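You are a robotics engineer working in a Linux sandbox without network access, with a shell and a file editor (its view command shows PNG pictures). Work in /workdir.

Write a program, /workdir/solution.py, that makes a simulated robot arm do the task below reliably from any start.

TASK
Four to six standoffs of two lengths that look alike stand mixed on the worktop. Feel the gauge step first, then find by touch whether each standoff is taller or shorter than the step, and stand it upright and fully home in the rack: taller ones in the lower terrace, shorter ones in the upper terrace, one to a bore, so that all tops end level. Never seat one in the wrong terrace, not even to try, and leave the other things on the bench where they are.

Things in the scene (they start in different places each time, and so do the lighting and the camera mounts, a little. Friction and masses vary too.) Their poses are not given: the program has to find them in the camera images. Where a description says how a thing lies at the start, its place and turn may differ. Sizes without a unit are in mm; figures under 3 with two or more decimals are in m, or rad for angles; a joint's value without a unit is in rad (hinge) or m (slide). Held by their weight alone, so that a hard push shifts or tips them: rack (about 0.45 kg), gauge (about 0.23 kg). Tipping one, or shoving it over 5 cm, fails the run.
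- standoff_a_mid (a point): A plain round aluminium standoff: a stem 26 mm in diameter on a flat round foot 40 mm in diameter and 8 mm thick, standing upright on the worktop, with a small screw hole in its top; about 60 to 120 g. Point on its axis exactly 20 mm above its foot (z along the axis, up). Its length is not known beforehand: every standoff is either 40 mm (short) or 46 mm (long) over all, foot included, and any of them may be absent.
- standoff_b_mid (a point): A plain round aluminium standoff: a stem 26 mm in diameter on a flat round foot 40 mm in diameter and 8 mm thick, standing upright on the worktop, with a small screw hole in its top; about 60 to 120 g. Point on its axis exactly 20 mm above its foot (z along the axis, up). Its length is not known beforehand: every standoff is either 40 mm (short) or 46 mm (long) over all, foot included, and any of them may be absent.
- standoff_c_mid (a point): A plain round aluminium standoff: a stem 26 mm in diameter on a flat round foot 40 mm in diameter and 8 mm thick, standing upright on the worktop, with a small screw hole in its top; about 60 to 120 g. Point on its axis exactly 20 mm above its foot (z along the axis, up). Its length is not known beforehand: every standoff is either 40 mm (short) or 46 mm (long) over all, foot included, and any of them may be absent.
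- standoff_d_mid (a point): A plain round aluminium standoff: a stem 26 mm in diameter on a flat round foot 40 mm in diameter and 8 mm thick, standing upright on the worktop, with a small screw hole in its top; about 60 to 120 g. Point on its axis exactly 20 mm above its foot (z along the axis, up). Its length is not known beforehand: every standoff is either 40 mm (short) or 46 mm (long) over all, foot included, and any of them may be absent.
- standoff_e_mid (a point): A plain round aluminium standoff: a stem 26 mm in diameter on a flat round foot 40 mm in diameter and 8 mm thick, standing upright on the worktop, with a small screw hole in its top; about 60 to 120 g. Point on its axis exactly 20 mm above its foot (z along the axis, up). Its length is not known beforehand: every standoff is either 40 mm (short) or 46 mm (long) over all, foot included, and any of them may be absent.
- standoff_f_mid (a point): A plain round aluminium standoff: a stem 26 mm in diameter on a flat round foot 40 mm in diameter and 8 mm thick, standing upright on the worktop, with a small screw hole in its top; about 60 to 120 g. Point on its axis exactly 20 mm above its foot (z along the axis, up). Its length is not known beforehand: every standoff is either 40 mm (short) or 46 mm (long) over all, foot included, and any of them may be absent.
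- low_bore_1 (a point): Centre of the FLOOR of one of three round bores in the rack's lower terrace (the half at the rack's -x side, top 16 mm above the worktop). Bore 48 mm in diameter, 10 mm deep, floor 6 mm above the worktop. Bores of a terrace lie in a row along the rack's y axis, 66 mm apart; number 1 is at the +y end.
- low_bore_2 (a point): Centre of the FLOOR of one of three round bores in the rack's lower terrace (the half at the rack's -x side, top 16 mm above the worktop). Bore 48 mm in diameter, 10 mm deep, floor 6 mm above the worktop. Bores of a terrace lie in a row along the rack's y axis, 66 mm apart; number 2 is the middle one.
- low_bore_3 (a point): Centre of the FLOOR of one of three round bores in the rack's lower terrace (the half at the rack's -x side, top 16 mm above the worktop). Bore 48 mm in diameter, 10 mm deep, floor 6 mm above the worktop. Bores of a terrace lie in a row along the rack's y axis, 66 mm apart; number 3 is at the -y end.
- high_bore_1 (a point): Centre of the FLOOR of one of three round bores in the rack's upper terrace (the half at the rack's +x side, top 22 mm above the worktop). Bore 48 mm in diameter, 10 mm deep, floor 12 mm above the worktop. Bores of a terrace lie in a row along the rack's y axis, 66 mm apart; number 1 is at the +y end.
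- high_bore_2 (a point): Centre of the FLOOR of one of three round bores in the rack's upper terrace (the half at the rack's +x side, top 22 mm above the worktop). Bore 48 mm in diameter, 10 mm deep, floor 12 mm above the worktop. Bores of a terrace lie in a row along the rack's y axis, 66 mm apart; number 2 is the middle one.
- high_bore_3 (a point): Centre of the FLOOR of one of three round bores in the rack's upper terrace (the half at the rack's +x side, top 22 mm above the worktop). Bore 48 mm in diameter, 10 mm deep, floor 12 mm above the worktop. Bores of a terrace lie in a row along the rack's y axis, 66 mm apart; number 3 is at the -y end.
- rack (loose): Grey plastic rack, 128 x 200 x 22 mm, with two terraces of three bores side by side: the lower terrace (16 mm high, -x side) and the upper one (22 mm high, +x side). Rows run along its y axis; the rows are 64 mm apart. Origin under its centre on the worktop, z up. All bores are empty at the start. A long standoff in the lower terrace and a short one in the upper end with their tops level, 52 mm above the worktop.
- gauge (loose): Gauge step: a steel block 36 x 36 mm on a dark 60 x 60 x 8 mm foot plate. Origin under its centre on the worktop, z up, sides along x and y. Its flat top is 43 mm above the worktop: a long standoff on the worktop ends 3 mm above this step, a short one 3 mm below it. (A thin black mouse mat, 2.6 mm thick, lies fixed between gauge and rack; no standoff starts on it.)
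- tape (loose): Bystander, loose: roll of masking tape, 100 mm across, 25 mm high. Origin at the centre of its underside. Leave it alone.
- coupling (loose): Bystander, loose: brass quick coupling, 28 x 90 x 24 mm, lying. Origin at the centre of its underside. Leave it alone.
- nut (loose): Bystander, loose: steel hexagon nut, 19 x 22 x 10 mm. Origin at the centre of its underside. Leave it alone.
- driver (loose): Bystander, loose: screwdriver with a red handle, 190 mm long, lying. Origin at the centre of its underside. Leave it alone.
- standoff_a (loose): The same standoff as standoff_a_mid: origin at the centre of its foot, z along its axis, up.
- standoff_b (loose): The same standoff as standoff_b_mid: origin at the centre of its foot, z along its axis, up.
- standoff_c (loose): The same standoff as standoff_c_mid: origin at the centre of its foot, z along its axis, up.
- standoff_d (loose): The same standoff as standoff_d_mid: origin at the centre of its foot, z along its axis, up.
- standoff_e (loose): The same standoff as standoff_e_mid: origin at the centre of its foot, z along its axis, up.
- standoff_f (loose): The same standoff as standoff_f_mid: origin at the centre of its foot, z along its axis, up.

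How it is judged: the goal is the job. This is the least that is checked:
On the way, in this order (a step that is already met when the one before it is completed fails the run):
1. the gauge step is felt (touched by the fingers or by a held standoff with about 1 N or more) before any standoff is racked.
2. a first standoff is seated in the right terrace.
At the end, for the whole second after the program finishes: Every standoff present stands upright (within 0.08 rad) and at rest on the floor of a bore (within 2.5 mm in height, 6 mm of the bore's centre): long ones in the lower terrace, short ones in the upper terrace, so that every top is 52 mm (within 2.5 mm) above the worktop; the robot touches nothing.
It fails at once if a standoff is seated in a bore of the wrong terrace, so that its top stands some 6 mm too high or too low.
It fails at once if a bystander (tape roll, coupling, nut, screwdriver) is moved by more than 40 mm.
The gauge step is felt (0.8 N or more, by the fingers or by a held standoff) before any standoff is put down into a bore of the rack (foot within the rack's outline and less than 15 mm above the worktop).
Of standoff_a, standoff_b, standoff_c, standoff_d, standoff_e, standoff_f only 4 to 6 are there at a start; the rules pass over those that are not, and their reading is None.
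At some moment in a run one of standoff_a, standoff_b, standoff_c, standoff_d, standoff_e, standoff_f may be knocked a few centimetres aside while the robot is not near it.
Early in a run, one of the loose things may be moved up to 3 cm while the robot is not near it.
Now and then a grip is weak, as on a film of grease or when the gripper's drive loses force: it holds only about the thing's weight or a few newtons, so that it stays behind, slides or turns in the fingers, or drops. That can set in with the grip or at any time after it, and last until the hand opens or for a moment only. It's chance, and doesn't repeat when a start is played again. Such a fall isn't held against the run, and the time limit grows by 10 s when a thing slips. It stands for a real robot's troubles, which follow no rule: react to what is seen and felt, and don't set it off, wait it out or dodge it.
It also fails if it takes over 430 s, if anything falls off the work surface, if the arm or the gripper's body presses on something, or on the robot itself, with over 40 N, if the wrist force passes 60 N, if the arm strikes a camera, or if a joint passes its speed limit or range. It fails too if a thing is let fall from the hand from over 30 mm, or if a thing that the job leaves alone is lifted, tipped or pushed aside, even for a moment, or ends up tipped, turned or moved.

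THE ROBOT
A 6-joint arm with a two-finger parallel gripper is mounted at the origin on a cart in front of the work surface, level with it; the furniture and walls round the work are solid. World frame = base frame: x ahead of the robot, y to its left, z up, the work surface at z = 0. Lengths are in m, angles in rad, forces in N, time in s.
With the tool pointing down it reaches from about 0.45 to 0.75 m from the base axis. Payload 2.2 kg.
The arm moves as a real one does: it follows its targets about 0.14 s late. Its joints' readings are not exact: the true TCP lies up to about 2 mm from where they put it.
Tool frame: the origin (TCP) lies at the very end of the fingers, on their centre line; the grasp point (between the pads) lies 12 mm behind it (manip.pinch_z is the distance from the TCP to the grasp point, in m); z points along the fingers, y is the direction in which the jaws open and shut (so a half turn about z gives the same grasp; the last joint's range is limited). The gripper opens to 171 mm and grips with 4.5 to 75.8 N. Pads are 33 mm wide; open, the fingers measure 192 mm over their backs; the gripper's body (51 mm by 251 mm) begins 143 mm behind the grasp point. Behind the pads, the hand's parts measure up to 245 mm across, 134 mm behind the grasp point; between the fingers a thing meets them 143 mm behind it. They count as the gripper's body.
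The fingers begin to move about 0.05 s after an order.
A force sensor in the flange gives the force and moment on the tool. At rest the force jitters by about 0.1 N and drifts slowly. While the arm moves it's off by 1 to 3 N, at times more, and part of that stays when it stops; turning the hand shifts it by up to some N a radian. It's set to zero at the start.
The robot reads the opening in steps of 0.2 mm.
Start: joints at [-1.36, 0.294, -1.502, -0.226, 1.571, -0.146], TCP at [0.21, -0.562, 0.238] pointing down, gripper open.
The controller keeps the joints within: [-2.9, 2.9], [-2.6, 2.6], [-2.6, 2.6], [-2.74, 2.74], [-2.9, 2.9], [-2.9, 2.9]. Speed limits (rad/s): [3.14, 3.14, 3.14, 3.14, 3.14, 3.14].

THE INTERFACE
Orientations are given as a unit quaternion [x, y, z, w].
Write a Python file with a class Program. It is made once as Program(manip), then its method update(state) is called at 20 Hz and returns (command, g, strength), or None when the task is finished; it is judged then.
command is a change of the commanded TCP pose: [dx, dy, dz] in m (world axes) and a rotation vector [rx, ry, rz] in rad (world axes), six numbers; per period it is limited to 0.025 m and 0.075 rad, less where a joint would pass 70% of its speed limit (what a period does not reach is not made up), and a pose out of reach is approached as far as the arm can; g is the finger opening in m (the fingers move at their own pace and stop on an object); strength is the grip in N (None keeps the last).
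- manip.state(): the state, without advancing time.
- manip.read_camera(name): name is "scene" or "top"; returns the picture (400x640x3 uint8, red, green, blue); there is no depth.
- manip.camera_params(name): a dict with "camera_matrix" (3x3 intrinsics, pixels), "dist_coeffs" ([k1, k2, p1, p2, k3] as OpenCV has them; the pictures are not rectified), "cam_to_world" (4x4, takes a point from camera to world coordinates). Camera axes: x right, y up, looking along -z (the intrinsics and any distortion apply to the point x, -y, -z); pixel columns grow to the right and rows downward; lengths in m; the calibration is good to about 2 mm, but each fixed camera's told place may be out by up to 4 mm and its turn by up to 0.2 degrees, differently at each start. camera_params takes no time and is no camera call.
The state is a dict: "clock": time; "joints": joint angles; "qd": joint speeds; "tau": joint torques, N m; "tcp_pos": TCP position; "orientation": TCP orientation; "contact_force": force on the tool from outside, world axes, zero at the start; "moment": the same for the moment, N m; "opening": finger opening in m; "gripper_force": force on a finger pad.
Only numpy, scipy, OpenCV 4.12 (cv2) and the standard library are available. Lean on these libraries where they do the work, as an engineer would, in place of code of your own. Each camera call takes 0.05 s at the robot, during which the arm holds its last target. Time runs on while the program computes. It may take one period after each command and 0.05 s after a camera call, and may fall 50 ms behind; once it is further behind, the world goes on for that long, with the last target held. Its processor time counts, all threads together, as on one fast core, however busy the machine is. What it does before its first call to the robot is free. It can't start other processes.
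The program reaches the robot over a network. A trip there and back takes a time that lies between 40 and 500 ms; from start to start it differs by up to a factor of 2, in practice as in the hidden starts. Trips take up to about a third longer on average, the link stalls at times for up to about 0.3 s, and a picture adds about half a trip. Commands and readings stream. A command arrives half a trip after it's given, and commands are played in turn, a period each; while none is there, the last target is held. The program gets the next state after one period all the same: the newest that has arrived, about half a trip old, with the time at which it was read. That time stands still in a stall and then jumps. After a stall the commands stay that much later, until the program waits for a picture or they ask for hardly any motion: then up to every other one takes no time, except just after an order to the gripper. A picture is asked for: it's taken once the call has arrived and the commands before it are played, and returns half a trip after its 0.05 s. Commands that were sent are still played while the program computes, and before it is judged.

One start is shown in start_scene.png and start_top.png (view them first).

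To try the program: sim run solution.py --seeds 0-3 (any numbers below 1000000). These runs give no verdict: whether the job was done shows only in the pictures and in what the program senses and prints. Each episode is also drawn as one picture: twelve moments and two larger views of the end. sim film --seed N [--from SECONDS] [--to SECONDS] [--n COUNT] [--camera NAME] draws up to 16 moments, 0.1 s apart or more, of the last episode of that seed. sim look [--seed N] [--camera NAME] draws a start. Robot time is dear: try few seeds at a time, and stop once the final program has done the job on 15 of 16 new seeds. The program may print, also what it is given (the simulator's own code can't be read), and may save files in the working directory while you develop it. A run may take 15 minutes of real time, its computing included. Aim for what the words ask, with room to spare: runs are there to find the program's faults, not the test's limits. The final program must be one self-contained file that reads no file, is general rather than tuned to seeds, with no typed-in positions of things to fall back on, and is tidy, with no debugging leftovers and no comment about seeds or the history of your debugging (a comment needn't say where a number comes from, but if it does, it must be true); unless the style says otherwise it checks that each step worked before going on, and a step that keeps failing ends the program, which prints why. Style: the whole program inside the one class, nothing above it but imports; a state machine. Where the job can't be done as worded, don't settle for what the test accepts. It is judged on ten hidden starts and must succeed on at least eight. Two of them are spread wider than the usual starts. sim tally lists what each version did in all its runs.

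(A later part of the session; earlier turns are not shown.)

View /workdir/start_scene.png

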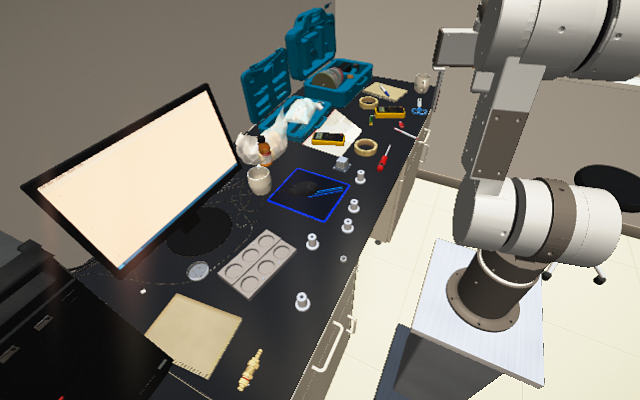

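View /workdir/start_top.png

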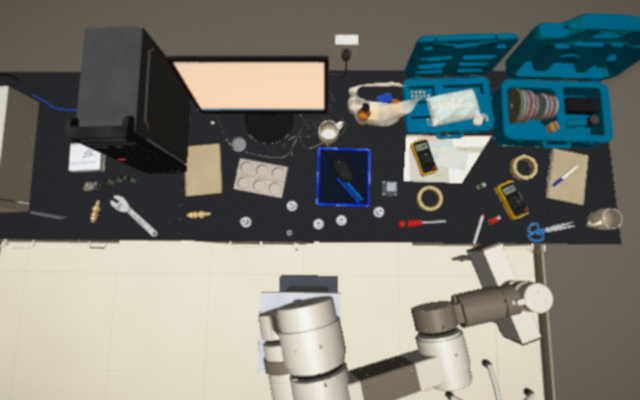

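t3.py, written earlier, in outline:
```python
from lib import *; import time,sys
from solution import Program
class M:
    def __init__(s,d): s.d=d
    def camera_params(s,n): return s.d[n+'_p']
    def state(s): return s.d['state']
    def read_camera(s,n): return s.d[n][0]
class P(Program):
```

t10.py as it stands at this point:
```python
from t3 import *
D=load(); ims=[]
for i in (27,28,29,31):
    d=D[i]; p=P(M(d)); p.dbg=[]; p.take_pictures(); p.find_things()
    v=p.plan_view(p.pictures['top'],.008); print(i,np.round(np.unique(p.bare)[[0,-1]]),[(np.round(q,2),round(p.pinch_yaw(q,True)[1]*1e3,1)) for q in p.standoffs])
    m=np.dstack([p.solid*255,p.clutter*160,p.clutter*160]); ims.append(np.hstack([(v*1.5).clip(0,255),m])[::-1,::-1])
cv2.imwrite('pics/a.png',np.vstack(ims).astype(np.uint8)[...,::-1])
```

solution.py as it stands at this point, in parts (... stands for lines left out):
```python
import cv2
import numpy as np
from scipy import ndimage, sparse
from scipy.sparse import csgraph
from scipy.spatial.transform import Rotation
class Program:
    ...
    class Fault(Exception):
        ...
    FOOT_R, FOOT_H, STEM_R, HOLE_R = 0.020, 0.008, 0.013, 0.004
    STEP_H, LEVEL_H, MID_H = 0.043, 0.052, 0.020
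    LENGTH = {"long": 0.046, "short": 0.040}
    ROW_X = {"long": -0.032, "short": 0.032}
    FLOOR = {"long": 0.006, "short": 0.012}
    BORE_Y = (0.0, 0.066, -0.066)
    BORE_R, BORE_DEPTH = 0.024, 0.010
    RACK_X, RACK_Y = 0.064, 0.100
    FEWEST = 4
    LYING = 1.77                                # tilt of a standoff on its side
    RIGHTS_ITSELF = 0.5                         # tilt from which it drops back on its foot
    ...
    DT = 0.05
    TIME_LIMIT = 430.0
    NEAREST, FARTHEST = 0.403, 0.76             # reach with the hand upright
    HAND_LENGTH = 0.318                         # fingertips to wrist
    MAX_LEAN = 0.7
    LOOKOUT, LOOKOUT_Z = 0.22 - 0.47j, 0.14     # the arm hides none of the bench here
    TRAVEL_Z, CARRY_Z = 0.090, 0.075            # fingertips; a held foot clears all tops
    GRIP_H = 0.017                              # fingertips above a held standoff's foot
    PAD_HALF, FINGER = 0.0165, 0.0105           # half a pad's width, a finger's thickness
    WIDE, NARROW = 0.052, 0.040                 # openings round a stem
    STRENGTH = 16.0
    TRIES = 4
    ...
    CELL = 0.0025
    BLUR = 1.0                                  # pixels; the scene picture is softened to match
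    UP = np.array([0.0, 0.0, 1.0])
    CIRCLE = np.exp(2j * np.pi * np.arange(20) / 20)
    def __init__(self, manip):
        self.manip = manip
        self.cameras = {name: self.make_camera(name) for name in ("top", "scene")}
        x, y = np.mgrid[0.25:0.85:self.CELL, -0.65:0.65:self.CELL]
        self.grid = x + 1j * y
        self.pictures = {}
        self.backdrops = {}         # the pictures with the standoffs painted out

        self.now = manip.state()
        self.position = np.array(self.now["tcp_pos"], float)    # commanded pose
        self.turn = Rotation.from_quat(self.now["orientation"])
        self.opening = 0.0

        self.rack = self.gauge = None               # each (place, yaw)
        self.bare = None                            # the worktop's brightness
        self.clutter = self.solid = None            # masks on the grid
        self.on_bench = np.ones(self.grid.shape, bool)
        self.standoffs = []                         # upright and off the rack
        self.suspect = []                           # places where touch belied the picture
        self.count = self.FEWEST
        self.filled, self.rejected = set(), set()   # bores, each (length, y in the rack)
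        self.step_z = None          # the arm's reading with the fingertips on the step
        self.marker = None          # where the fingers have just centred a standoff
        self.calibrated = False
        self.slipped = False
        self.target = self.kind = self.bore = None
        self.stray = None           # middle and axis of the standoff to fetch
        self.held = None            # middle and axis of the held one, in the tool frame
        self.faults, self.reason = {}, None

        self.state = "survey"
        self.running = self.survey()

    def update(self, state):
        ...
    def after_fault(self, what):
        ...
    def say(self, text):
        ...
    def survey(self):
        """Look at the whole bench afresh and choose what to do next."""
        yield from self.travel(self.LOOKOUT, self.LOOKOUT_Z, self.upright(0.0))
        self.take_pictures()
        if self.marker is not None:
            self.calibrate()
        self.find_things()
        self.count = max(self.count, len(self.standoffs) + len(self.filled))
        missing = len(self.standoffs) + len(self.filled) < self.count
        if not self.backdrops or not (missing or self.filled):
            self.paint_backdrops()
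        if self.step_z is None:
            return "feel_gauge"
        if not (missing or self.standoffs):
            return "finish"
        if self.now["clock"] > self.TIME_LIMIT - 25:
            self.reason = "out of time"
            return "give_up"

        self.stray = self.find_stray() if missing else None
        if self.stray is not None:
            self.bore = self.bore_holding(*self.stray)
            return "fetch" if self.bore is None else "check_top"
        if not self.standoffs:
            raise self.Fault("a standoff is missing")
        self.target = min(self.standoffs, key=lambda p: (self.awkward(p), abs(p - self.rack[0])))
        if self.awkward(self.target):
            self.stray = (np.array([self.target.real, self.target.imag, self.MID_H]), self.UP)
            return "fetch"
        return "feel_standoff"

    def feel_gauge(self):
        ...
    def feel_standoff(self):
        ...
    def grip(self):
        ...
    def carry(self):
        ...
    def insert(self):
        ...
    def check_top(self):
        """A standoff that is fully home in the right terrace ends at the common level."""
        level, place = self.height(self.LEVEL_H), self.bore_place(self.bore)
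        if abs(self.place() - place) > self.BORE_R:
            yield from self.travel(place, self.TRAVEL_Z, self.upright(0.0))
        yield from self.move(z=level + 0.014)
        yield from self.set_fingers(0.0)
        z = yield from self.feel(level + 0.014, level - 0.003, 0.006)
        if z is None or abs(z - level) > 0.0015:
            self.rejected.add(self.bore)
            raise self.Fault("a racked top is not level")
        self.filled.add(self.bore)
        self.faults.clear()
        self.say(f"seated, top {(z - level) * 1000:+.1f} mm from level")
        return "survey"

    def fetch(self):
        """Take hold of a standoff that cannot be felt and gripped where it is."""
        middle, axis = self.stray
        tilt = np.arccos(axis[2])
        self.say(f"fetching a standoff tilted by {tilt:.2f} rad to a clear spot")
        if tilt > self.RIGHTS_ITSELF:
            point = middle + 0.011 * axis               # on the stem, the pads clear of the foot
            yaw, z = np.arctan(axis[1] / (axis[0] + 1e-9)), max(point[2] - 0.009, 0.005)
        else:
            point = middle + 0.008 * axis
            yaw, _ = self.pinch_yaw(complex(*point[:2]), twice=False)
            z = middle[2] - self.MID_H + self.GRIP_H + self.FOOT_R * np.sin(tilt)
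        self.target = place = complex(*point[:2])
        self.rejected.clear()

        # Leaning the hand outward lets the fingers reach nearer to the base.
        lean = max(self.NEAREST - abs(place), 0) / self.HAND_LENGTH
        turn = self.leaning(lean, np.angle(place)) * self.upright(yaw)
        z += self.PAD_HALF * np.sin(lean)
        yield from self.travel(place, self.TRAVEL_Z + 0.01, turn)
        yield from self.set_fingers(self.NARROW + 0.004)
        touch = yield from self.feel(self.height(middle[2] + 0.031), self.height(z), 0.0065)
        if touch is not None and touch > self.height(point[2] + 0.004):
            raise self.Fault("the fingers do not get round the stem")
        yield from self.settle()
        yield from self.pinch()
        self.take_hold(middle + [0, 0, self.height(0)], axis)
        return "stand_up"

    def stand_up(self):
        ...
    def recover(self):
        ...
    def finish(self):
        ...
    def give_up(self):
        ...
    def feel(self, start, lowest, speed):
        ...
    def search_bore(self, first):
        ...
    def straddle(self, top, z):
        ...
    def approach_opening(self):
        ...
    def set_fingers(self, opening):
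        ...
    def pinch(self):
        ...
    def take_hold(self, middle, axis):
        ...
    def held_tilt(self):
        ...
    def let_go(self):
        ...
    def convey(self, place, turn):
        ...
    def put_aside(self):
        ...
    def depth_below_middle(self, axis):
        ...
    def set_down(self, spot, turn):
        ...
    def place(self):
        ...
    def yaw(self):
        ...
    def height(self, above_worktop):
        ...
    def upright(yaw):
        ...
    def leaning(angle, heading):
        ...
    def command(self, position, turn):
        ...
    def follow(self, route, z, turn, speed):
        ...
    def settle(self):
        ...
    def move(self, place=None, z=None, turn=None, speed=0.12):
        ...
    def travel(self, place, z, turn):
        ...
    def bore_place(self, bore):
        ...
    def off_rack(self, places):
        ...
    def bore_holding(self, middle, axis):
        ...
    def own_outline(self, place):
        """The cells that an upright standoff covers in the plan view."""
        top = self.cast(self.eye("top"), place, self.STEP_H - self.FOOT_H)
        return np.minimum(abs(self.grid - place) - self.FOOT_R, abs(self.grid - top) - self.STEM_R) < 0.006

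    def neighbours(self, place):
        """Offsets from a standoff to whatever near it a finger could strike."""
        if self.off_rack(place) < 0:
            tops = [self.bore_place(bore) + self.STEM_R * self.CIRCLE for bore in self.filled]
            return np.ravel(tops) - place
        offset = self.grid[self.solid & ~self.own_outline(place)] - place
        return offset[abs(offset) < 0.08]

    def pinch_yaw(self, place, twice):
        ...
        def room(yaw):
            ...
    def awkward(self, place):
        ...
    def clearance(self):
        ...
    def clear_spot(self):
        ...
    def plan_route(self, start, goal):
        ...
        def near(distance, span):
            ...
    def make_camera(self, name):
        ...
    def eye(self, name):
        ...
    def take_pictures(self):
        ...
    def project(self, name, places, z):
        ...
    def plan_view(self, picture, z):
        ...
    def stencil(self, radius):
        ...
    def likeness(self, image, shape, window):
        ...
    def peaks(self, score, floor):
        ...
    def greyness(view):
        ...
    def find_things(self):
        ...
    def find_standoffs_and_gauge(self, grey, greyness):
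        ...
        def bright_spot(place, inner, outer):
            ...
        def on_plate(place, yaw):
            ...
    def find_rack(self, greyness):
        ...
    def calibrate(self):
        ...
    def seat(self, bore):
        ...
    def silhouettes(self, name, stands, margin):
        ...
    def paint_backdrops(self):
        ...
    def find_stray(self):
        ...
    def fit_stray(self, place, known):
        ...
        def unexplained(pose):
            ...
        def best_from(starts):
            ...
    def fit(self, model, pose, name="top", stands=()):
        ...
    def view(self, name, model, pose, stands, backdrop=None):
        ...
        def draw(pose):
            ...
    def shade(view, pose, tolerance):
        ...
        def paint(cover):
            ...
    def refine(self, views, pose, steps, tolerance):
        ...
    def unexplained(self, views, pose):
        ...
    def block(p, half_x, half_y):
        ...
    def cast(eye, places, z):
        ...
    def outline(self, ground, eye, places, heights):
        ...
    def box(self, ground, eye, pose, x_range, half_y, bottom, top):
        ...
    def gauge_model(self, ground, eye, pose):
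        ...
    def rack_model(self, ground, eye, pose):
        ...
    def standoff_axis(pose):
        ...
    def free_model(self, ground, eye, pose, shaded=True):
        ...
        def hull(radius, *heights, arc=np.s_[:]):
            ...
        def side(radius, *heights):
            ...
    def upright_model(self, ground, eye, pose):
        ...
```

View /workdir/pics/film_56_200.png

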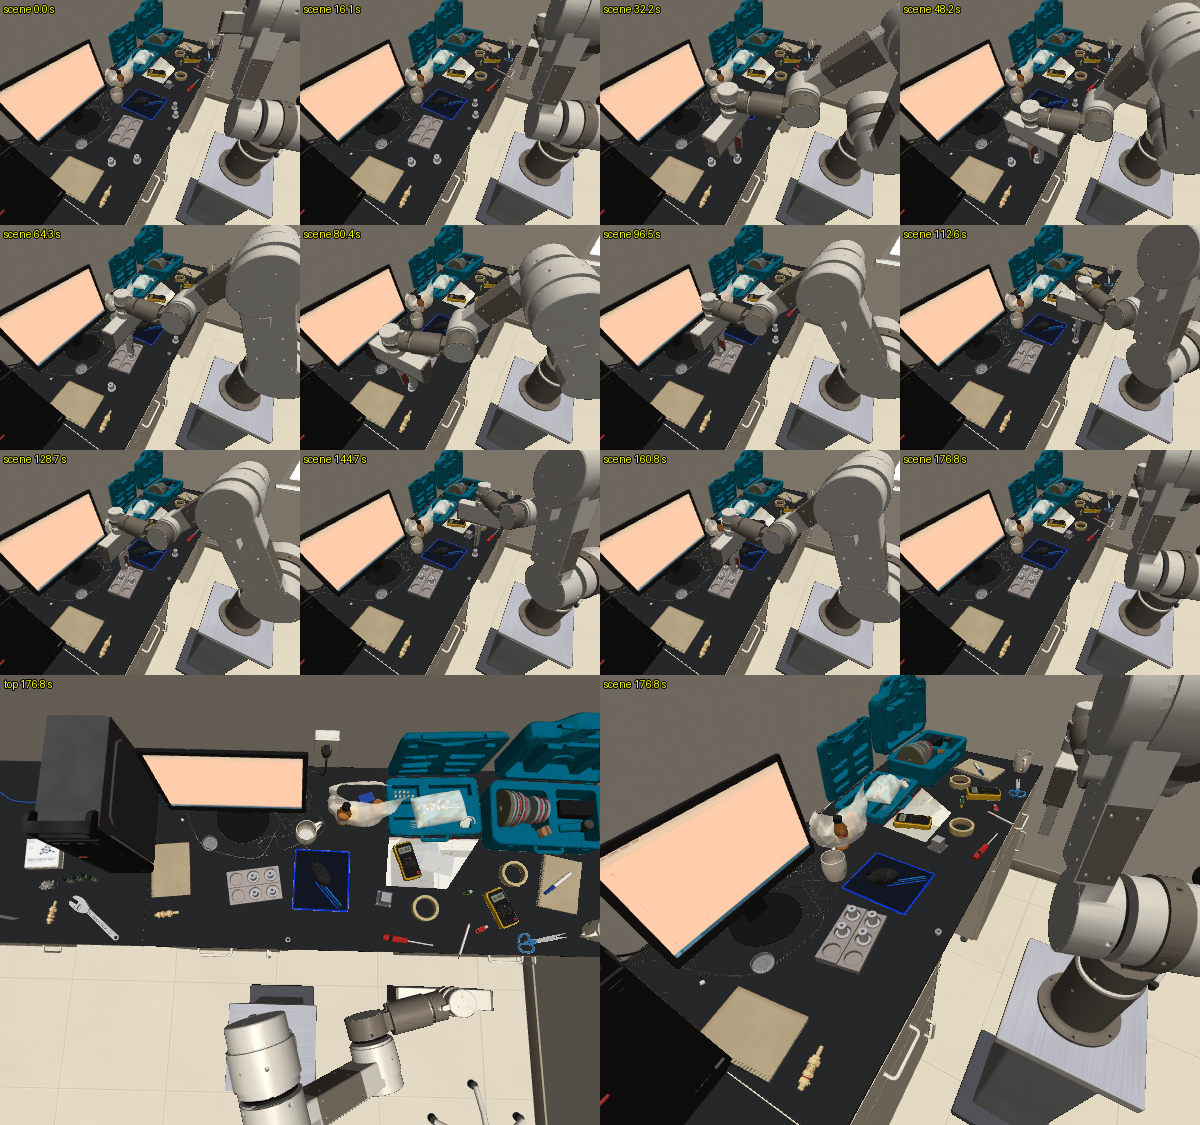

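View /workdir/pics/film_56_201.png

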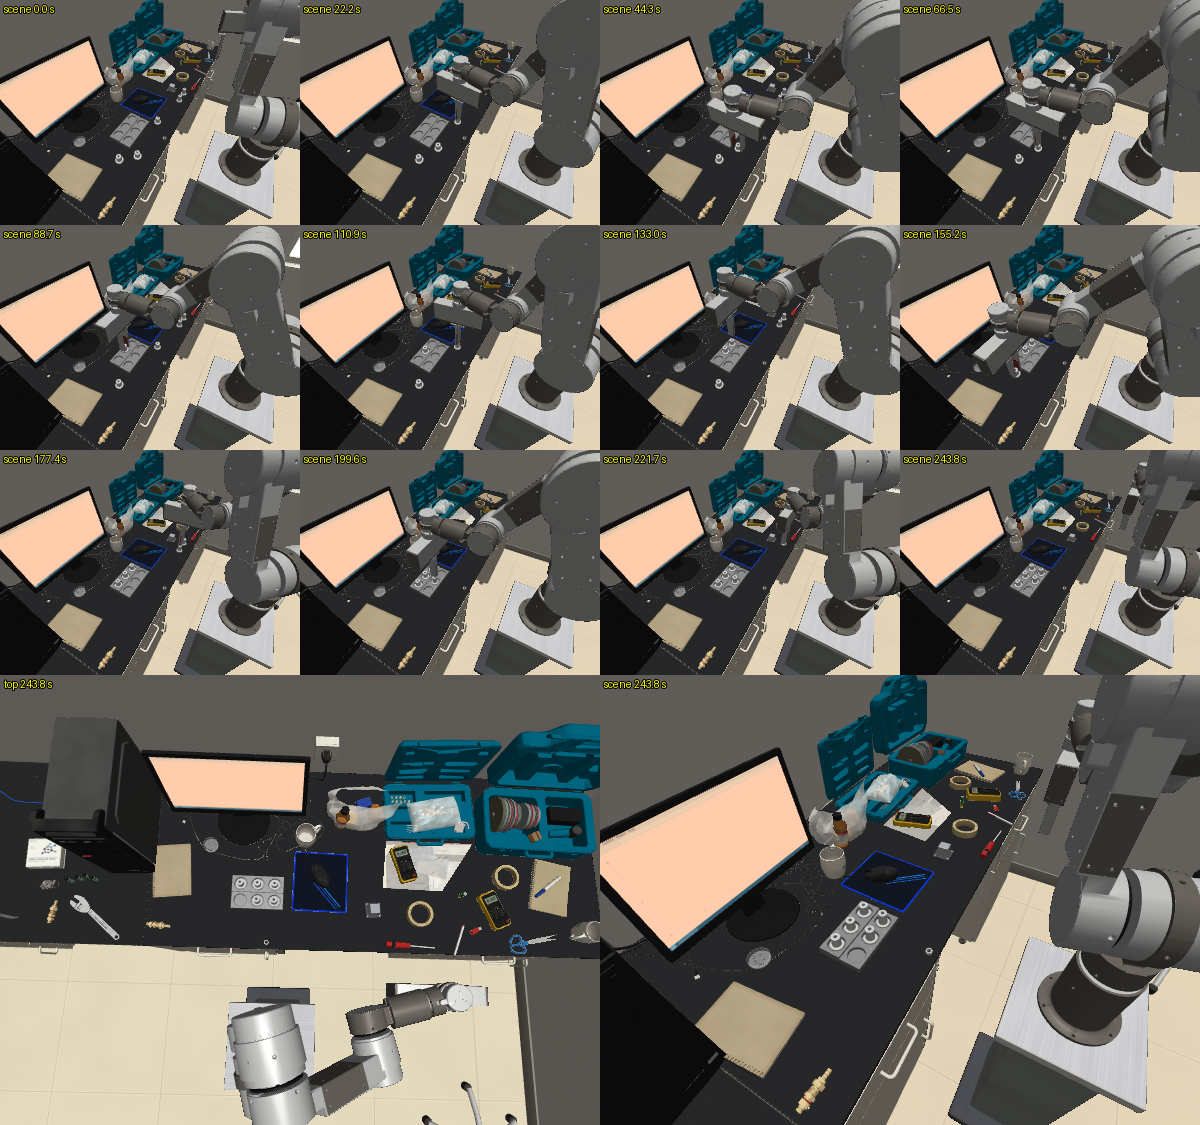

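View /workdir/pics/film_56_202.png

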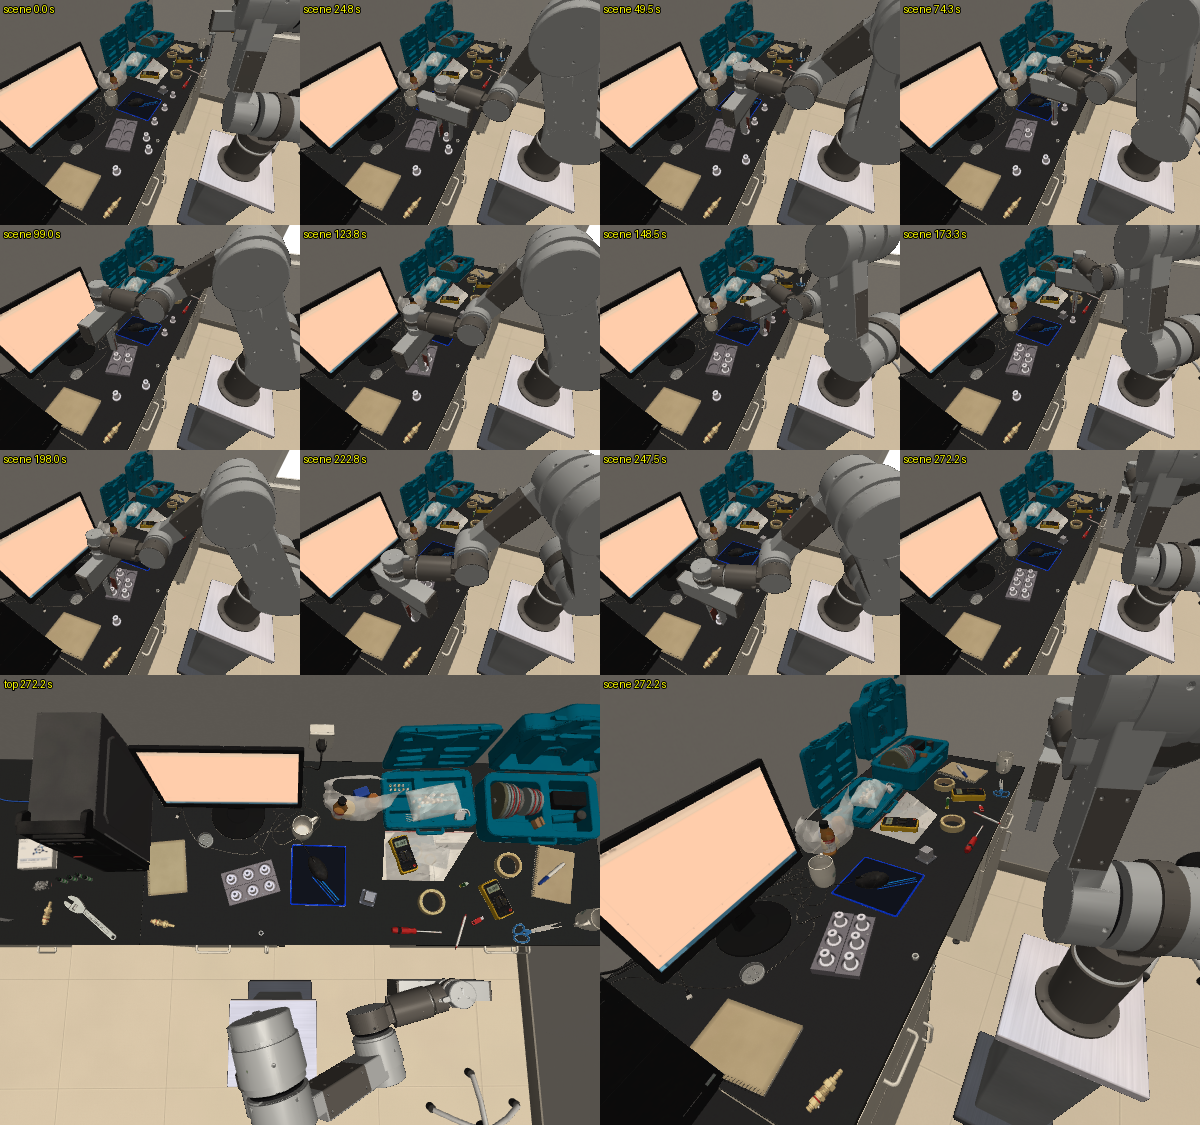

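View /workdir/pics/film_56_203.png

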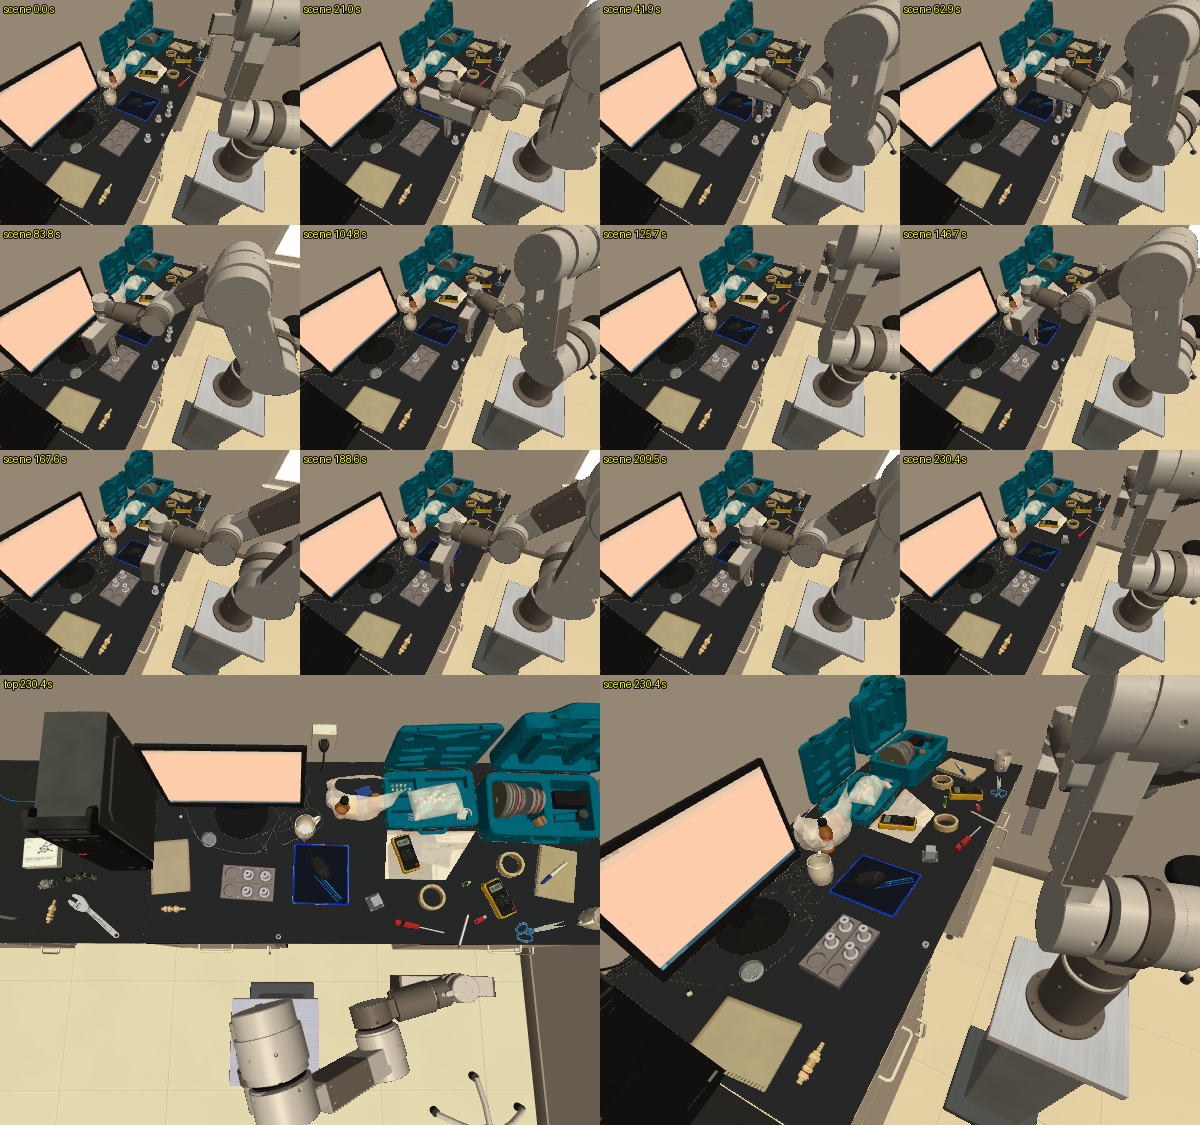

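```bash
cd /workdir && cat grab.py lib.py; ls data | head -50; sim film --seed 202 --from 200 --to 245 --n 12 --camera top
```

```text
import numpy as np, cv2, pickle, time, os
class Program:
    def __init__(s, m):
        s.m=m
        print([a for a in dir(m) if not a.startswith('_')], m.pinch_z)
        d={}
        for n in ('scene','top'):
            d[n]=[m.read_camera(n) for i in range(1)]
            d[n+'_p']=m.camera_params(n)
            print(n,d[n+'_p'])
        d['state']=m.state(); print(d['state'])
        os.makedirs('data',exist_ok=True)
        pickle.dump(d,open('data/g_%d.pkl'%(time.time()*1000),'wb'))
    def update(s,st):
        return None
import numpy as np, cv2, pickle, glob
def load(): return [pickle.load(open(f,'rb')) for f in sorted(glob.glob('data/g_*.pkl'))]
def proj(p,P):
    T=np.linalg.inv(p['cam_to_world']); c=P@T[:3,:3].T+T[:3,3]
    x=c[...,0]/-c[...,2]; y=c[...,1]/c[...,2]; r=x*x+y*y; k=p['dist_coeffs']
    f=1+k[0]*r+k[1]*r*r; K=p['camera_matrix']
    return np.stack([K[0,0]*x*f+K[0,2],K[1,1]*y*f+K[1,2]],-1)
def ortho(img,p,z,res=0.0015,xr=(0.85,0.33),yr=(0.5,-0.55)):
    X,Y=np.meshgrid(np.arange(xr[0],xr[1],-res),np.arange(yr[0],yr[1],-res),indexing='ij')
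    uv=proj(p,np.stack([X,Y,0*X+z],-1)).astype(np.float32)
    return cv2.remap(img,uv[...,0],uv[...,1],cv2.INTER_CUBIC)
def run(f):
    if f.endswith('.pkl'): return pickle.load(open(f,'rb'))
    d=dict(log=[],pics=[]); h=open(f if f.endswith('.log') else f+'.log','rb')
    while True:
        try: k,v=pickle.load(h)
        except Exception: break
        if k=='params': d[k]=v
        else: d[k].append(v)
    d['rack']=d['log'][-1]['rack']; return d
e1.pkl
g_1799222464035.pkl
g_1799222483083.pkl
g_1799222483722.pkl
g_1799222484142.pkl
g_1799222484718.pkl
g_1799222488922.pkl
g_1799222489859.pkl
g_1799222490453.pkl
g_1799222491850.pkl
g_1799222494881.pkl
g_1799222495374.pkl
g_1799222495801.pkl
g_1799225244502.pkl
g_1799225244788.pkl
g_1799225244839.pkl
g_1799225244853.pkl
g_1799225247855.pkl
g_1799225248475.pkl
g_1799225248574.pkl
g_1799225248626.pkl
g_1799225251339.pkl
g_1799225252004.pkl
g_1799225252203.pkl
g_1799225252370.pkl
g_1799225254700.pkl
g_1799225255563.pkl
g_1799225256007.pkl
g_1799225256326.pkl
g_1799225258095.pkl
g_1799225259143.pkl
g_1799225259487.pkl
g_1799225259674.pkl
r_1799222993569.pkl
r_1799223171939.pkl
r_1799223171961.pkl
r_1799223171977.pkl
r_1799223171994.pkl
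r_1799223805476.pkl
r_1799224055141.pkl
r_1799224285227.log
r_1799224285239.log
r_1799224843135.log
r_1799224843239.log
r_1799225011888.log
r_1799225011891.log
r_1799225433309.log
r_1799225433434.log
r_1799225434223.log
r_1799225434283.log
picture: /workdir/pics/part_3_202.png
```

View /workdir/pics/part_3_202.png

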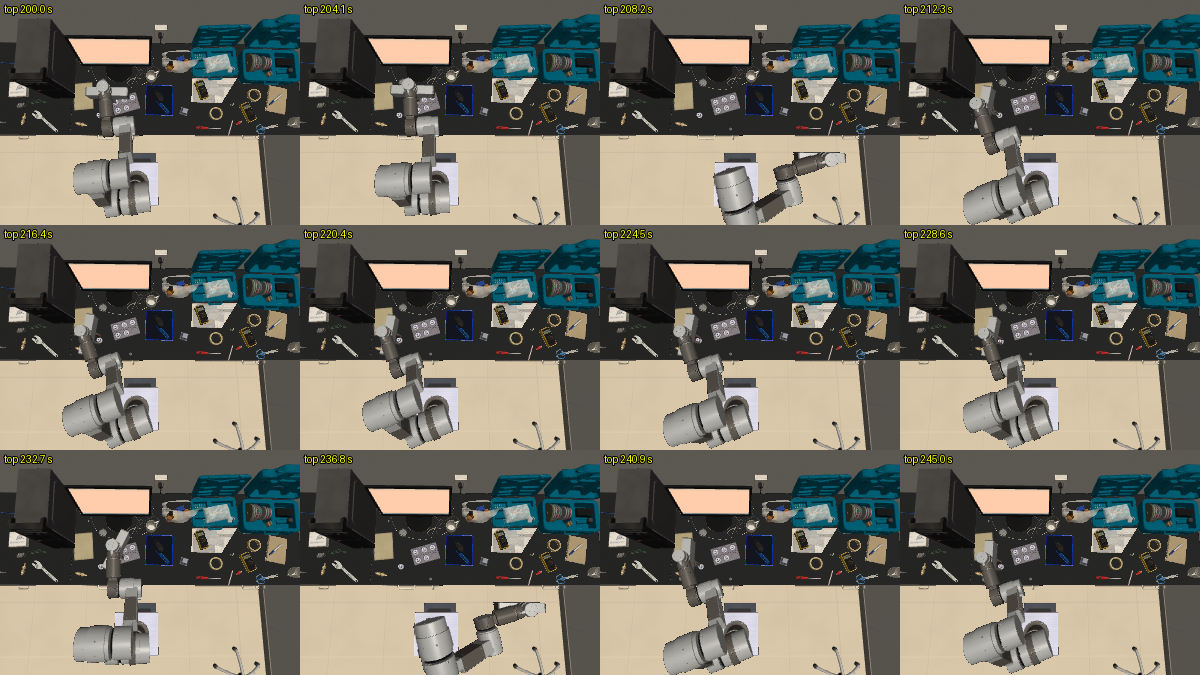

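```bash
cd /workdir && sim run grab.py --seeds 202 >/dev/null 2>&1; cat > t10.py <<'E'
from t3 import *
D=load(); d=D[-1]; p=P(M(d)); p.dbg=[]; p.take_pictures(); p.find_things()
for cal in (False,True):
    p.calibrated=cal
    for q in p.standoffs: print(np.round(q,3),round(abs(q),3),np.round(p.pinch_yaw(q,True),4),p.awkward(q),np.round(abs(p.neighbours(q)).min(initial=1),4))
v=p.plan_view(p.pictures['top'],.008).astype(np.uint8); w=v.copy(); w[p.solid]=(255,0,0)
for q in p.standoffs: w[p.own_outline(q)]//=2
im=np.vstack([v[::-1,::-1][80:,100:420],w[::-1,::-1][80:,100:420]])
cv2.imwrite('pics/a.png',cv2.resize(im,None,fx=3.5,fy=3.5,interpolation=cv2.INTER_NEAREST)[...,::-1])
E
OMP_NUM_THREADS=1 python3 t10.py
```

View /workdir/pics/a.png

```text
(0.415+0.123j) 0.433 [1.5708 0.01  ] False 0.0544
(0.466-0.064j) 0.47 [-1.5708  0.01  ] False 1.0
(0.456-0.198j) 0.497 [-1.5708  0.01  ] False 1.0
(0.459+0.058j) 0.463 [1.5708 0.01  ] False 0.0519
(0.451-0.339j) 0.564 [-1.5708  0.01  ] False 0.0607
(0.501+0.284j) 0.576 [1.5708 0.01  ] False 0.0689
(0.415+0.123j) 0.433 [1.5708 0.01  ] False 0.0544
(0.466-0.064j) 0.47 [-1.5708  0.01  ] False 1.0
(0.456-0.198j) 0.497 [-1.5708  0.01  ] False 1.0
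(0.459+0.058j) 0.463 [1.5708 0.01  ] False 0.0519
(0.451-0.339j) 0.564 [-1.5708  0.01  ] False 0.0607
(0.501+0.284j) 0.576 [1.5708 0.01  ] False 0.0689
```

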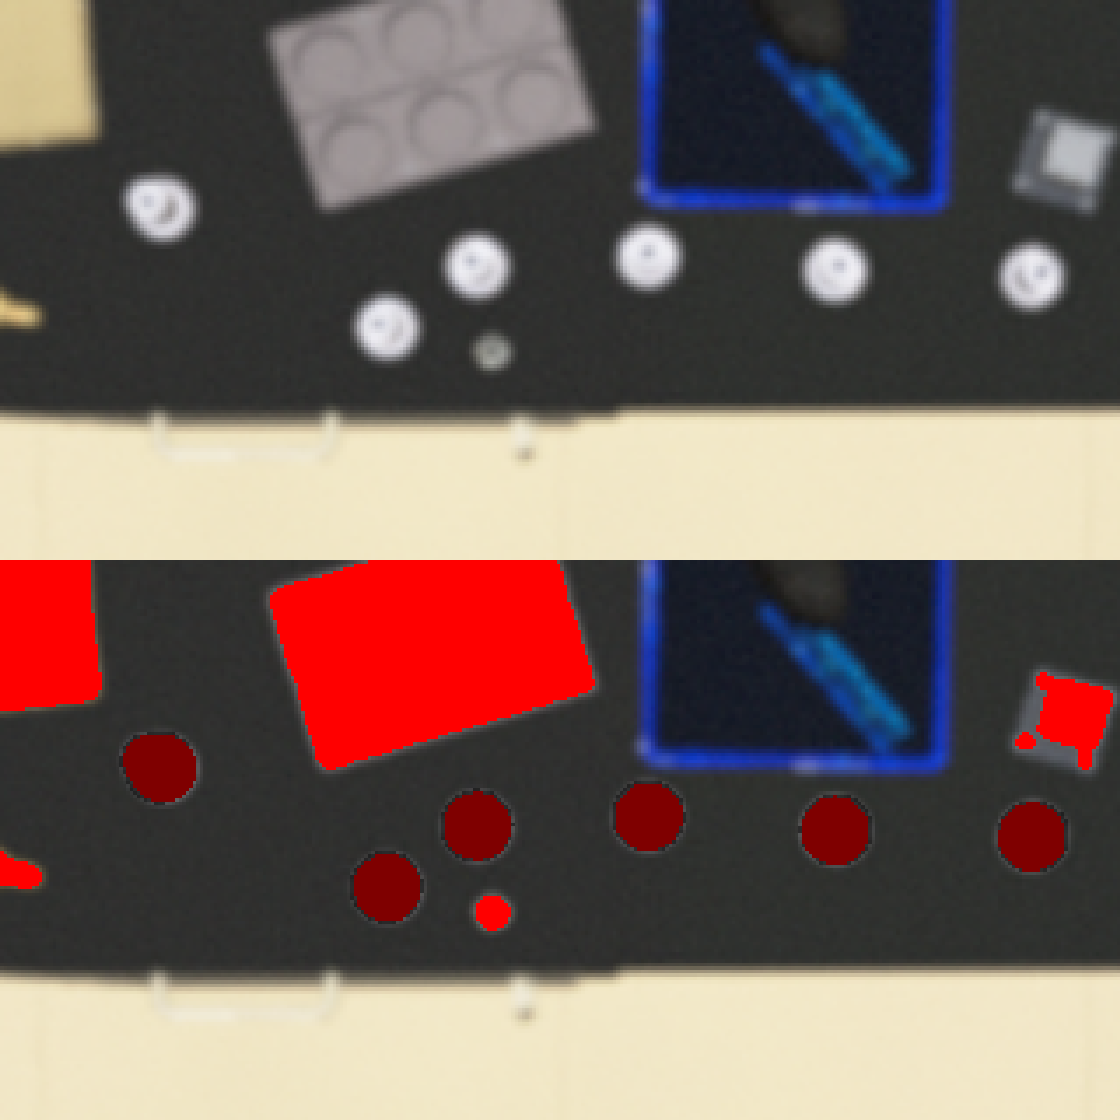

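```bash
cd /workdir && cat > t11.py <<'E'
from t3 import *
from multiprocessing import Pool
D=load()
def desc(p):
    return [(np.round(q,2),round(float(p.pinch_yaw(q,True)[1])*1e3,1)) for q in p.standoffs if p.pinch_yaw(q,True)[1]<.0075]
def one(i):
    out=[]
    for dx in (0,.002,.002j,-.002,-.002j):
        d=D[i]; p=P(M(d)); p.dbg=[]; p.take_pictures(); p.cameras['top']['shift']=complex(dx); p.calibrated=True; p.find_things(); out+=desc(p)
    return i,out
def two(f):
    r=run(f); d=dict(D[0],**{n+'_p':r['params'][n] for n in r['params']}); p=P(M(d)); p.dbg=[]; out=[]; p.calibrated=True
    for i,(t,pic,sh,fl) in enumerate(r['pics']):
        if pic['scene'] is None: continue
        p.pictures=pic; p.filled=set()
        for n in sh: p.cameras[n]['shift']=sh[n]
        try: p.find_things()
        except Exception as e: continue
        p.step_z=.043; out+=[(i,*x) for x in desc(p)]
    return f,out
with Pool(4) as pool:
    for r in pool.map(one,range(len(D)))+pool.map(two,sorted(glob.glob('data/r_*'))):
        if r[1]: print(str(r).replace('np.complex128',''))
E
OMP_NUM_THREADS=1 python3 t11.py
python3 - <<'E'
s=open('solution.py').read()
def rep(a,b):
    global s
    assert s.count(a)==1,a
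    s=s.replace(a,b)
rep("""        top = self.cast(self.eye("top"), place, self.STEP_H - self.FOOT_H)
        return np.minimum(abs(self.grid - place) - self.FOOT_R, abs(self.grid - top) - self.STEM_R) < 0.006
""","""        top = self.cast(self.eye("top"), place, self.LENGTH["long"] - self.FOOT_H)
        return np.minimum(abs(self.grid - place) - self.FOOT_R, abs(self.grid - top) - self.STEM_R) < 0.007
""")
rep("""        offset = self.grid[self.solid & ~self.own_outline(place)] - place
""","""        offset = self.grid[ndimage.binary_opening(self.solid & ~self.own_outline(place))] - place
""")
open('solution.py','w').write(s)
E
echo ---; OMP_NUM_THREADS=1 python3 t11.py
```

```text
(0, [((0.46-0.41j), 2.0), ((0.46-0.41j), 1.0)])
(21, [((0.53+0.23j), 0.9)])
(31, [((0.39-0.32j), 3.0), ((0.39-0.32j), 3.0), ((0.39-0.32j), 2.6)])
(32, [((0.5+0.28j), 2.1), ((0.5+0.29j), 1.5), ((0.5+0.28j), -0.9)])
('data/r_1799222993569.pkl', [(3, (0.45-0.06j), -0.7), (3, (0.47-0.01j), -0.2), (3, (0.46-0.41j), 1.1), (4, (0.46-0.41j), 1.1), (5, (0.46-0.41j), 1.1), (6, (0.46-0.41j), 1.1)])
('data/r_1799223171939.pkl', [(3, (0.39-0j), -3.3), (4, (0.39-0j), -3.4), (5, (0.39-0j), -3.7), (6, (0.39-0j), -4.2)])
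('data/r_1799223171994.pkl', [(3, (0.42+0.29j), -6.5), (3, (0.39+0.32j), -6.6), (4, (0.42+0.29j), -6.4), (4, (0.39+0.32j), -6.6), (5, (0.42+0.29j), -6.4), (5, (0.39+0.32j), -6.6), (6, (0.42+0.29j), -6.5), (6, (0.39+0.32j), -6.6), (7, (0.42+0.29j), -6.4), (7, (0.39+0.32j), -6.6), (8, (0.42+0.29j), -6.4), (8, (0.39+0.32j), -6.6), (9, (0.42+0.29j), -6.5), (9, (0.39+0.32j), -6.6)])
('data/r_1799223805476.pkl', [(2, (0.42-0.16j), -6.8), (2, (0.46-0.17j), -6.1), (3, (0.42-0.16j), -6.4), (3, (0.46-0.17j), -5.9), (4, (0.42-0.16j), -6.5), (4, (0.46-0.17j), -5.9), (5, (0.42-0.16j), -6.5), (5, (0.46-0.17j), -5.9), (6, (0.42-0.16j), -6.5), (6, (0.46-0.17j), -5.9), (7, (0.42-0.16j), -6.4), (7, (0.46-0.17j), -5.9), (8, (0.42-0.16j), -6.5), (8, (0.46-0.17j), -5.9), (9, (0.42-0.16j), -6.4), (9, (0.46-0.17j), -5.9), (10, (0.42-0.16j), -6.5), (10, (0.46-0.17j), -5.8), (11, (0.42-0.16j), -6.5), (11, (0.46-0.17j), -5.9), (12, (0.42-0.16j), -6.4), (12, (0.46-0.17j), -5.9), (13, (0.42-0.16j), -6.5), (13, (0.46-0.17j), -5.9)])
('data/r_1799224285227.log', [(2, (0.42+0j), -1.9), (2, (0.48+0.02j), 3.2), (3, (0.42+0.01j), -1.9), (4, (0.42+0.01j), -1.9), (5, (0.42+0.01j), -1.9), (5, (0.42-0.25j), -6.1), (6, (0.42-0.25j), -6.1), (7, (0.42-0.25j), -6.0)])
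('data/r_1799224843135.log', [(3, (0.39-0j), -3.3), (4, (0.39-0j), -3.3), (5, (0.39-0j), -3.3)])
('data/r_1799224843239.log', [(3, (0.42+0.29j), -6.3), (3, (0.39+0.32j), -6.4), (4, (0.42+0.29j), -6.3), (4, (0.39+0.32j), -6.4), (5, (0.42+0.29j), -6.3), (5, (0.39+0.32j), -6.4), (6, (0.42+0.29j), -6.4), (6, (0.39+0.32j), -6.7)])
('data/r_1799225011888.log', [(2, (0.47-0.35j), 2.1), (3, (0.47-0.35j), 3.6), (4, (0.47-0.35j), 3.6), (5, (0.47-0.35j), 3.5), (6, (0.47-0.35j), 3.3), (7, (0.47-0.35j), 1.5)])
('data/r_1799225434223.log', [(2, (0.45+0.2j), -6.4), (3, (0.45+0.2j), -6.4), (4, (0.45+0.2j), -6.2), (5, (0.45+0.2j), -6.2), (6, (0.45+0.2j), -6.2), (7, (0.45+0.2j), -6.2), (8, (0.45+0.2j), -6.2), (9, (0.45+0.2j), -6.2), (10, (0.45+0.2j), -6.2), (11, (0.45+0.2j), -6.2), (12, (0.45+0.2j), -6.2), (13, (0.45+0.2j), -6.2)])
---
('data/r_1799222993569.pkl', [(3, (0.45-0.06j), -0.7), (3, (0.47-0.01j), -0.2)])
('data/r_1799223171939.pkl', [(3, (0.39-0j), -3.3), (4, (0.39-0j), -3.4), (5, (0.39-0j), -3.7), (6, (0.39-0j), -4.2)])
('data/r_1799223171994.pkl', [(3, (0.42+0.29j), -5.3), (3, (0.39+0.32j), -5.2), (4, (0.42+0.29j), -5.3), (4, (0.39+0.32j), -5.3), (5, (0.42+0.29j), -5.3), (5, (0.39+0.32j), -5.2), (6, (0.42+0.29j), -5.3), (6, (0.39+0.32j), -5.2), (7, (0.42+0.29j), -5.3), (7, (0.39+0.32j), -5.2), (8, (0.42+0.29j), -5.3), (8, (0.39+0.32j), -5.2), (9, (0.42+0.29j), -5.3), (9, (0.39+0.32j), -5.2)])
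('data/r_1799223805476.pkl', [(2, (0.42-0.16j), -5.7), (2, (0.46-0.17j), -5.5), (3, (0.42-0.16j), -5.4), (3, (0.46-0.17j), -5.3), (4, (0.42-0.16j), -5.4), (4, (0.46-0.17j), -5.3), (5, (0.42-0.16j), -5.4), (5, (0.46-0.17j), -5.3), (6, (0.42-0.16j), -5.4), (6, (0.46-0.17j), -5.3), (7, (0.42-0.16j), -5.4), (7, (0.46-0.17j), -5.4), (8, (0.42-0.16j), -5.4), (8, (0.46-0.17j), -5.4), (9, (0.42-0.16j), -5.4), (9, (0.46-0.17j), -5.3), (10, (0.42-0.16j), -5.4), (10, (0.46-0.17j), -5.3), (11, (0.42-0.16j), -5.4), (11, (0.46-0.17j), -5.3), (12, (0.42-0.16j), -5.4), (12, (0.46-0.17j), -5.3), (13, (0.42-0.16j), -5.4), (13, (0.46-0.17j), -5.3)])
('data/r_1799224285227.log', [(2, (0.42+0j), -2.0), (2, (0.48+0.02j), 3.2), (3, (0.42+0.01j), -2.0), (4, (0.42+0.01j), -2.0), (5, (0.42+0.01j), -2.0), (5, (0.42-0.25j), -4.9), (6, (0.42-0.25j), -4.9), (7, (0.42-0.25j), -4.9)])
('data/r_1799224843135.log', [(3, (0.39-0j), -3.2), (4, (0.39-0j), -3.2), (5, (0.39-0j), -3.3)])
('data/r_1799224843239.log', [(3, (0.42+0.29j), -6.0), (3, (0.39+0.32j), -5.7), (4, (0.42+0.29j), -6.1), (4, (0.39+0.32j), -5.7), (5, (0.42+0.29j), -6.0), (5, (0.39+0.32j), -5.7), (6, (0.42+0.29j), -6.1), (6, (0.39+0.32j), -5.6)])
('data/r_1799225011888.log', [(2, (0.47-0.35j), 2.1), (3, (0.47-0.35j), 3.6), (4, (0.47-0.35j), 3.6), (5, (0.47-0.35j), 3.5), (6, (0.47-0.35j), 3.3), (7, (0.47-0.35j), 1.5)])
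('data/r_1799225434223.log', [(2, (0.45+0.2j), -5.4), (3, (0.45+0.2j), -5.4), (4, (0.45+0.2j), -5.6), (5, (0.45+0.2j), -5.5), (6, (0.45+0.2j), -5.5), (7, (0.45+0.2j), -5.5), (8, (0.45+0.2j), -5.5), (9, (0.45+0.2j), -5.5), (10, (0.45+0.2j), -5.5), (11, (0.45+0.2j), -5.5), (12, (0.45+0.2j), -5.5), (13, (0.45+0.2j), -5.5)])
```

```bash
cd /workdir && python3 - <<'E'
s=open('solution.py').read()
def rep(a,b):
    global s
    assert s.count(a)==1,a
    s=s.replace(a,b)
rep("""        self.faults, self.reason = {}, None
""","""        self.fetches = 0            # since a standoff was last seated
        self.faults, self.reason = {}, None
""")
rep("""        if self.now["clock"] > self.TIME_LIMIT - 25:
            self.reason = "out of time"
            return "give_up"
""","""        if self.now["clock"] > self.TIME_LIMIT - 25:
            self.reason = "out of time"
            return "give_up"
        if self.fetches > self.TRIES:
            self.reason = "a standoff cannot be stood up in the clear"
            return "give_up"
""")
rep("""        self.faults.clear()
""","""        self.faults, self.fetches = {}, 0
""")
rep("""        self.take_hold(middle + [0, 0, self.height(0)], axis)
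""","""        self.take_hold(middle + [0, 0, self.height(0)], axis)
        self.fetches += 1
""")
open('solution.py','w').write(s)
E
md5sum solution.py; sim run solution.py --seeds 204-207 2>&1 | tee final_204.txt
```

```text
2acb68a393a3966d1f42dbf754e5a038  solution.py
seed 204: ran (279.04 s, 5.36 s of it while the program computed)
  peaks (forces smoothed over 0.04 s; joint_speed as a share of its limit): {'wrist_N': 17.66, 'joint_speed': 0.55}
  printed:
      11.8 s  gauge step felt at 43.3 mm
      22.2 s  top +2.9 mm from the step: long
      34.4 s  cameras shifted by -3.5, +5.9 mm
      41.7 s  top +2.9 mm from the step: long
      62.7 s  seated, top -0.1 mm from level
      76.4 s  top -3.1 mm from the step: short
      84.1 s  carry: the standoff slipped from the fingers
     101.2 s  top -3.1 mm from the step: short
     125.7 s  seated, top -0.1 mm from level
     139.6 s  top -3.1 mm from the step: short
     161.4 s  seated, top -0.1 mm from level
     174.2 s  top +2.9 mm from the step: long
     196.6 s  seated, top -0.1 mm from level
     210.1 s  top -3.1 mm from the step: short
     234.0 s  seated, top -0.0 mm from level
     247.0 s  top +2.9 mm from the step: long
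     271.7 s  seated, top -0.1 mm from level
     277.5 s  done: 6 standoffs seated
seed 205: ran (210.78 s, 3.89 s of it while the program computed)
  peaks (forces smoothed over 0.04 s; joint_speed as a share of its limit): {'wrist_N': 23.52, 'joint_speed': 0.51}
  printed:
      12.1 s  gauge step felt at 43.3 mm
      22.7 s  top +2.9 mm from the step: long
      36.0 s  cameras shifted by +1.2, +0.9 mm
      43.9 s  top +2.9 mm from the step: long
      67.5 s  seated, top -0.1 mm from level
      81.3 s  top -3.0 mm from the step: short
     105.7 s  seated, top -0.0 mm from level
     118.3 s  top -3.0 mm from the step: short
     126.9 s  carry: the standoff slipped from the fingers
     141.6 s  top -3.1 mm from the step: short
     165.9 s  seated, top -0.0 mm from level
     178.9 s  top +2.9 mm from the step: long
     203.9 s  seated, top -0.1 mm from level
     209.1 s  done: 4 standoffs seated
seed 206: ran (271.01 s, 5.3 s of it while the program computed)
  peaks (forces smoothed over 0.04 s; joint_speed as a share of its limit): {'wrist_N': 13.73, 'joint_speed': 0.54}
  printed:
      11.5 s  gauge step felt at 43.2 mm
      21.8 s  top +3.0 mm from the step: long
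      34.2 s  cameras shifted by +1.0, +0.5 mm
      41.6 s  top +2.9 mm from the step: long
      63.0 s  seated, top -0.0 mm from level
      74.5 s  top +3.0 mm from the step: long
      95.0 s  seated, top -0.0 mm from level
     107.5 s  top -3.1 mm from the step: short
     130.1 s  seated, top -0.0 mm from level
     140.8 s  top +2.9 mm from the step: long
     148.6 s  carry: the standoff slipped from the fingers
     161.0 s  top +2.9 mm from the step: long
     183.2 s  seated, top -0.0 mm from level
     196.8 s  top -3.0 mm from the step: short
     220.0 s  seated, top -0.0 mm from level
     233.9 s  top -3.0 mm from the step: short
     264.0 s  seated, top +0.0 mm from level
     269.5 s  done: 6 standoffs seated
seed 207: ran (171.27 s, 4.17 s of it while the program computed)
  peaks (forces smoothed over 0.04 s; joint_speed as a share of its limit): {'wrist_N': 13.69, 'joint_speed': 0.55}
  printed:
      11.4 s  gauge step felt at 43.3 mm
      21.5 s  top +2.9 mm from the step: long
      33.3 s  cameras shifted by +5.4, +2.5 mm
      40.7 s  top +2.9 mm from the step: long
      61.6 s  seated, top -0.1 mm from level
      73.2 s  top +2.9 mm from the step: long
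      94.2 s  seated, top -0.1 mm from level
     106.1 s  top -3.1 mm from the step: short
     131.9 s  seated, top -0.1 mm from level
     143.3 s  top -3.1 mm from the step: short
     165.1 s  seated, top -0.0 mm from level
     169.8 s  done: 4 standoffs seated
seed 204 drawn, picture: /workdir/pics/film_61_204.png
seed 205 drawn, picture: /workdir/pics/film_61_205.png
seed 206 drawn, picture: /workdir/pics/film_61_206.png
seed 207 drawn, picture: /workdir/pics/film_61_207.png
4 run
```

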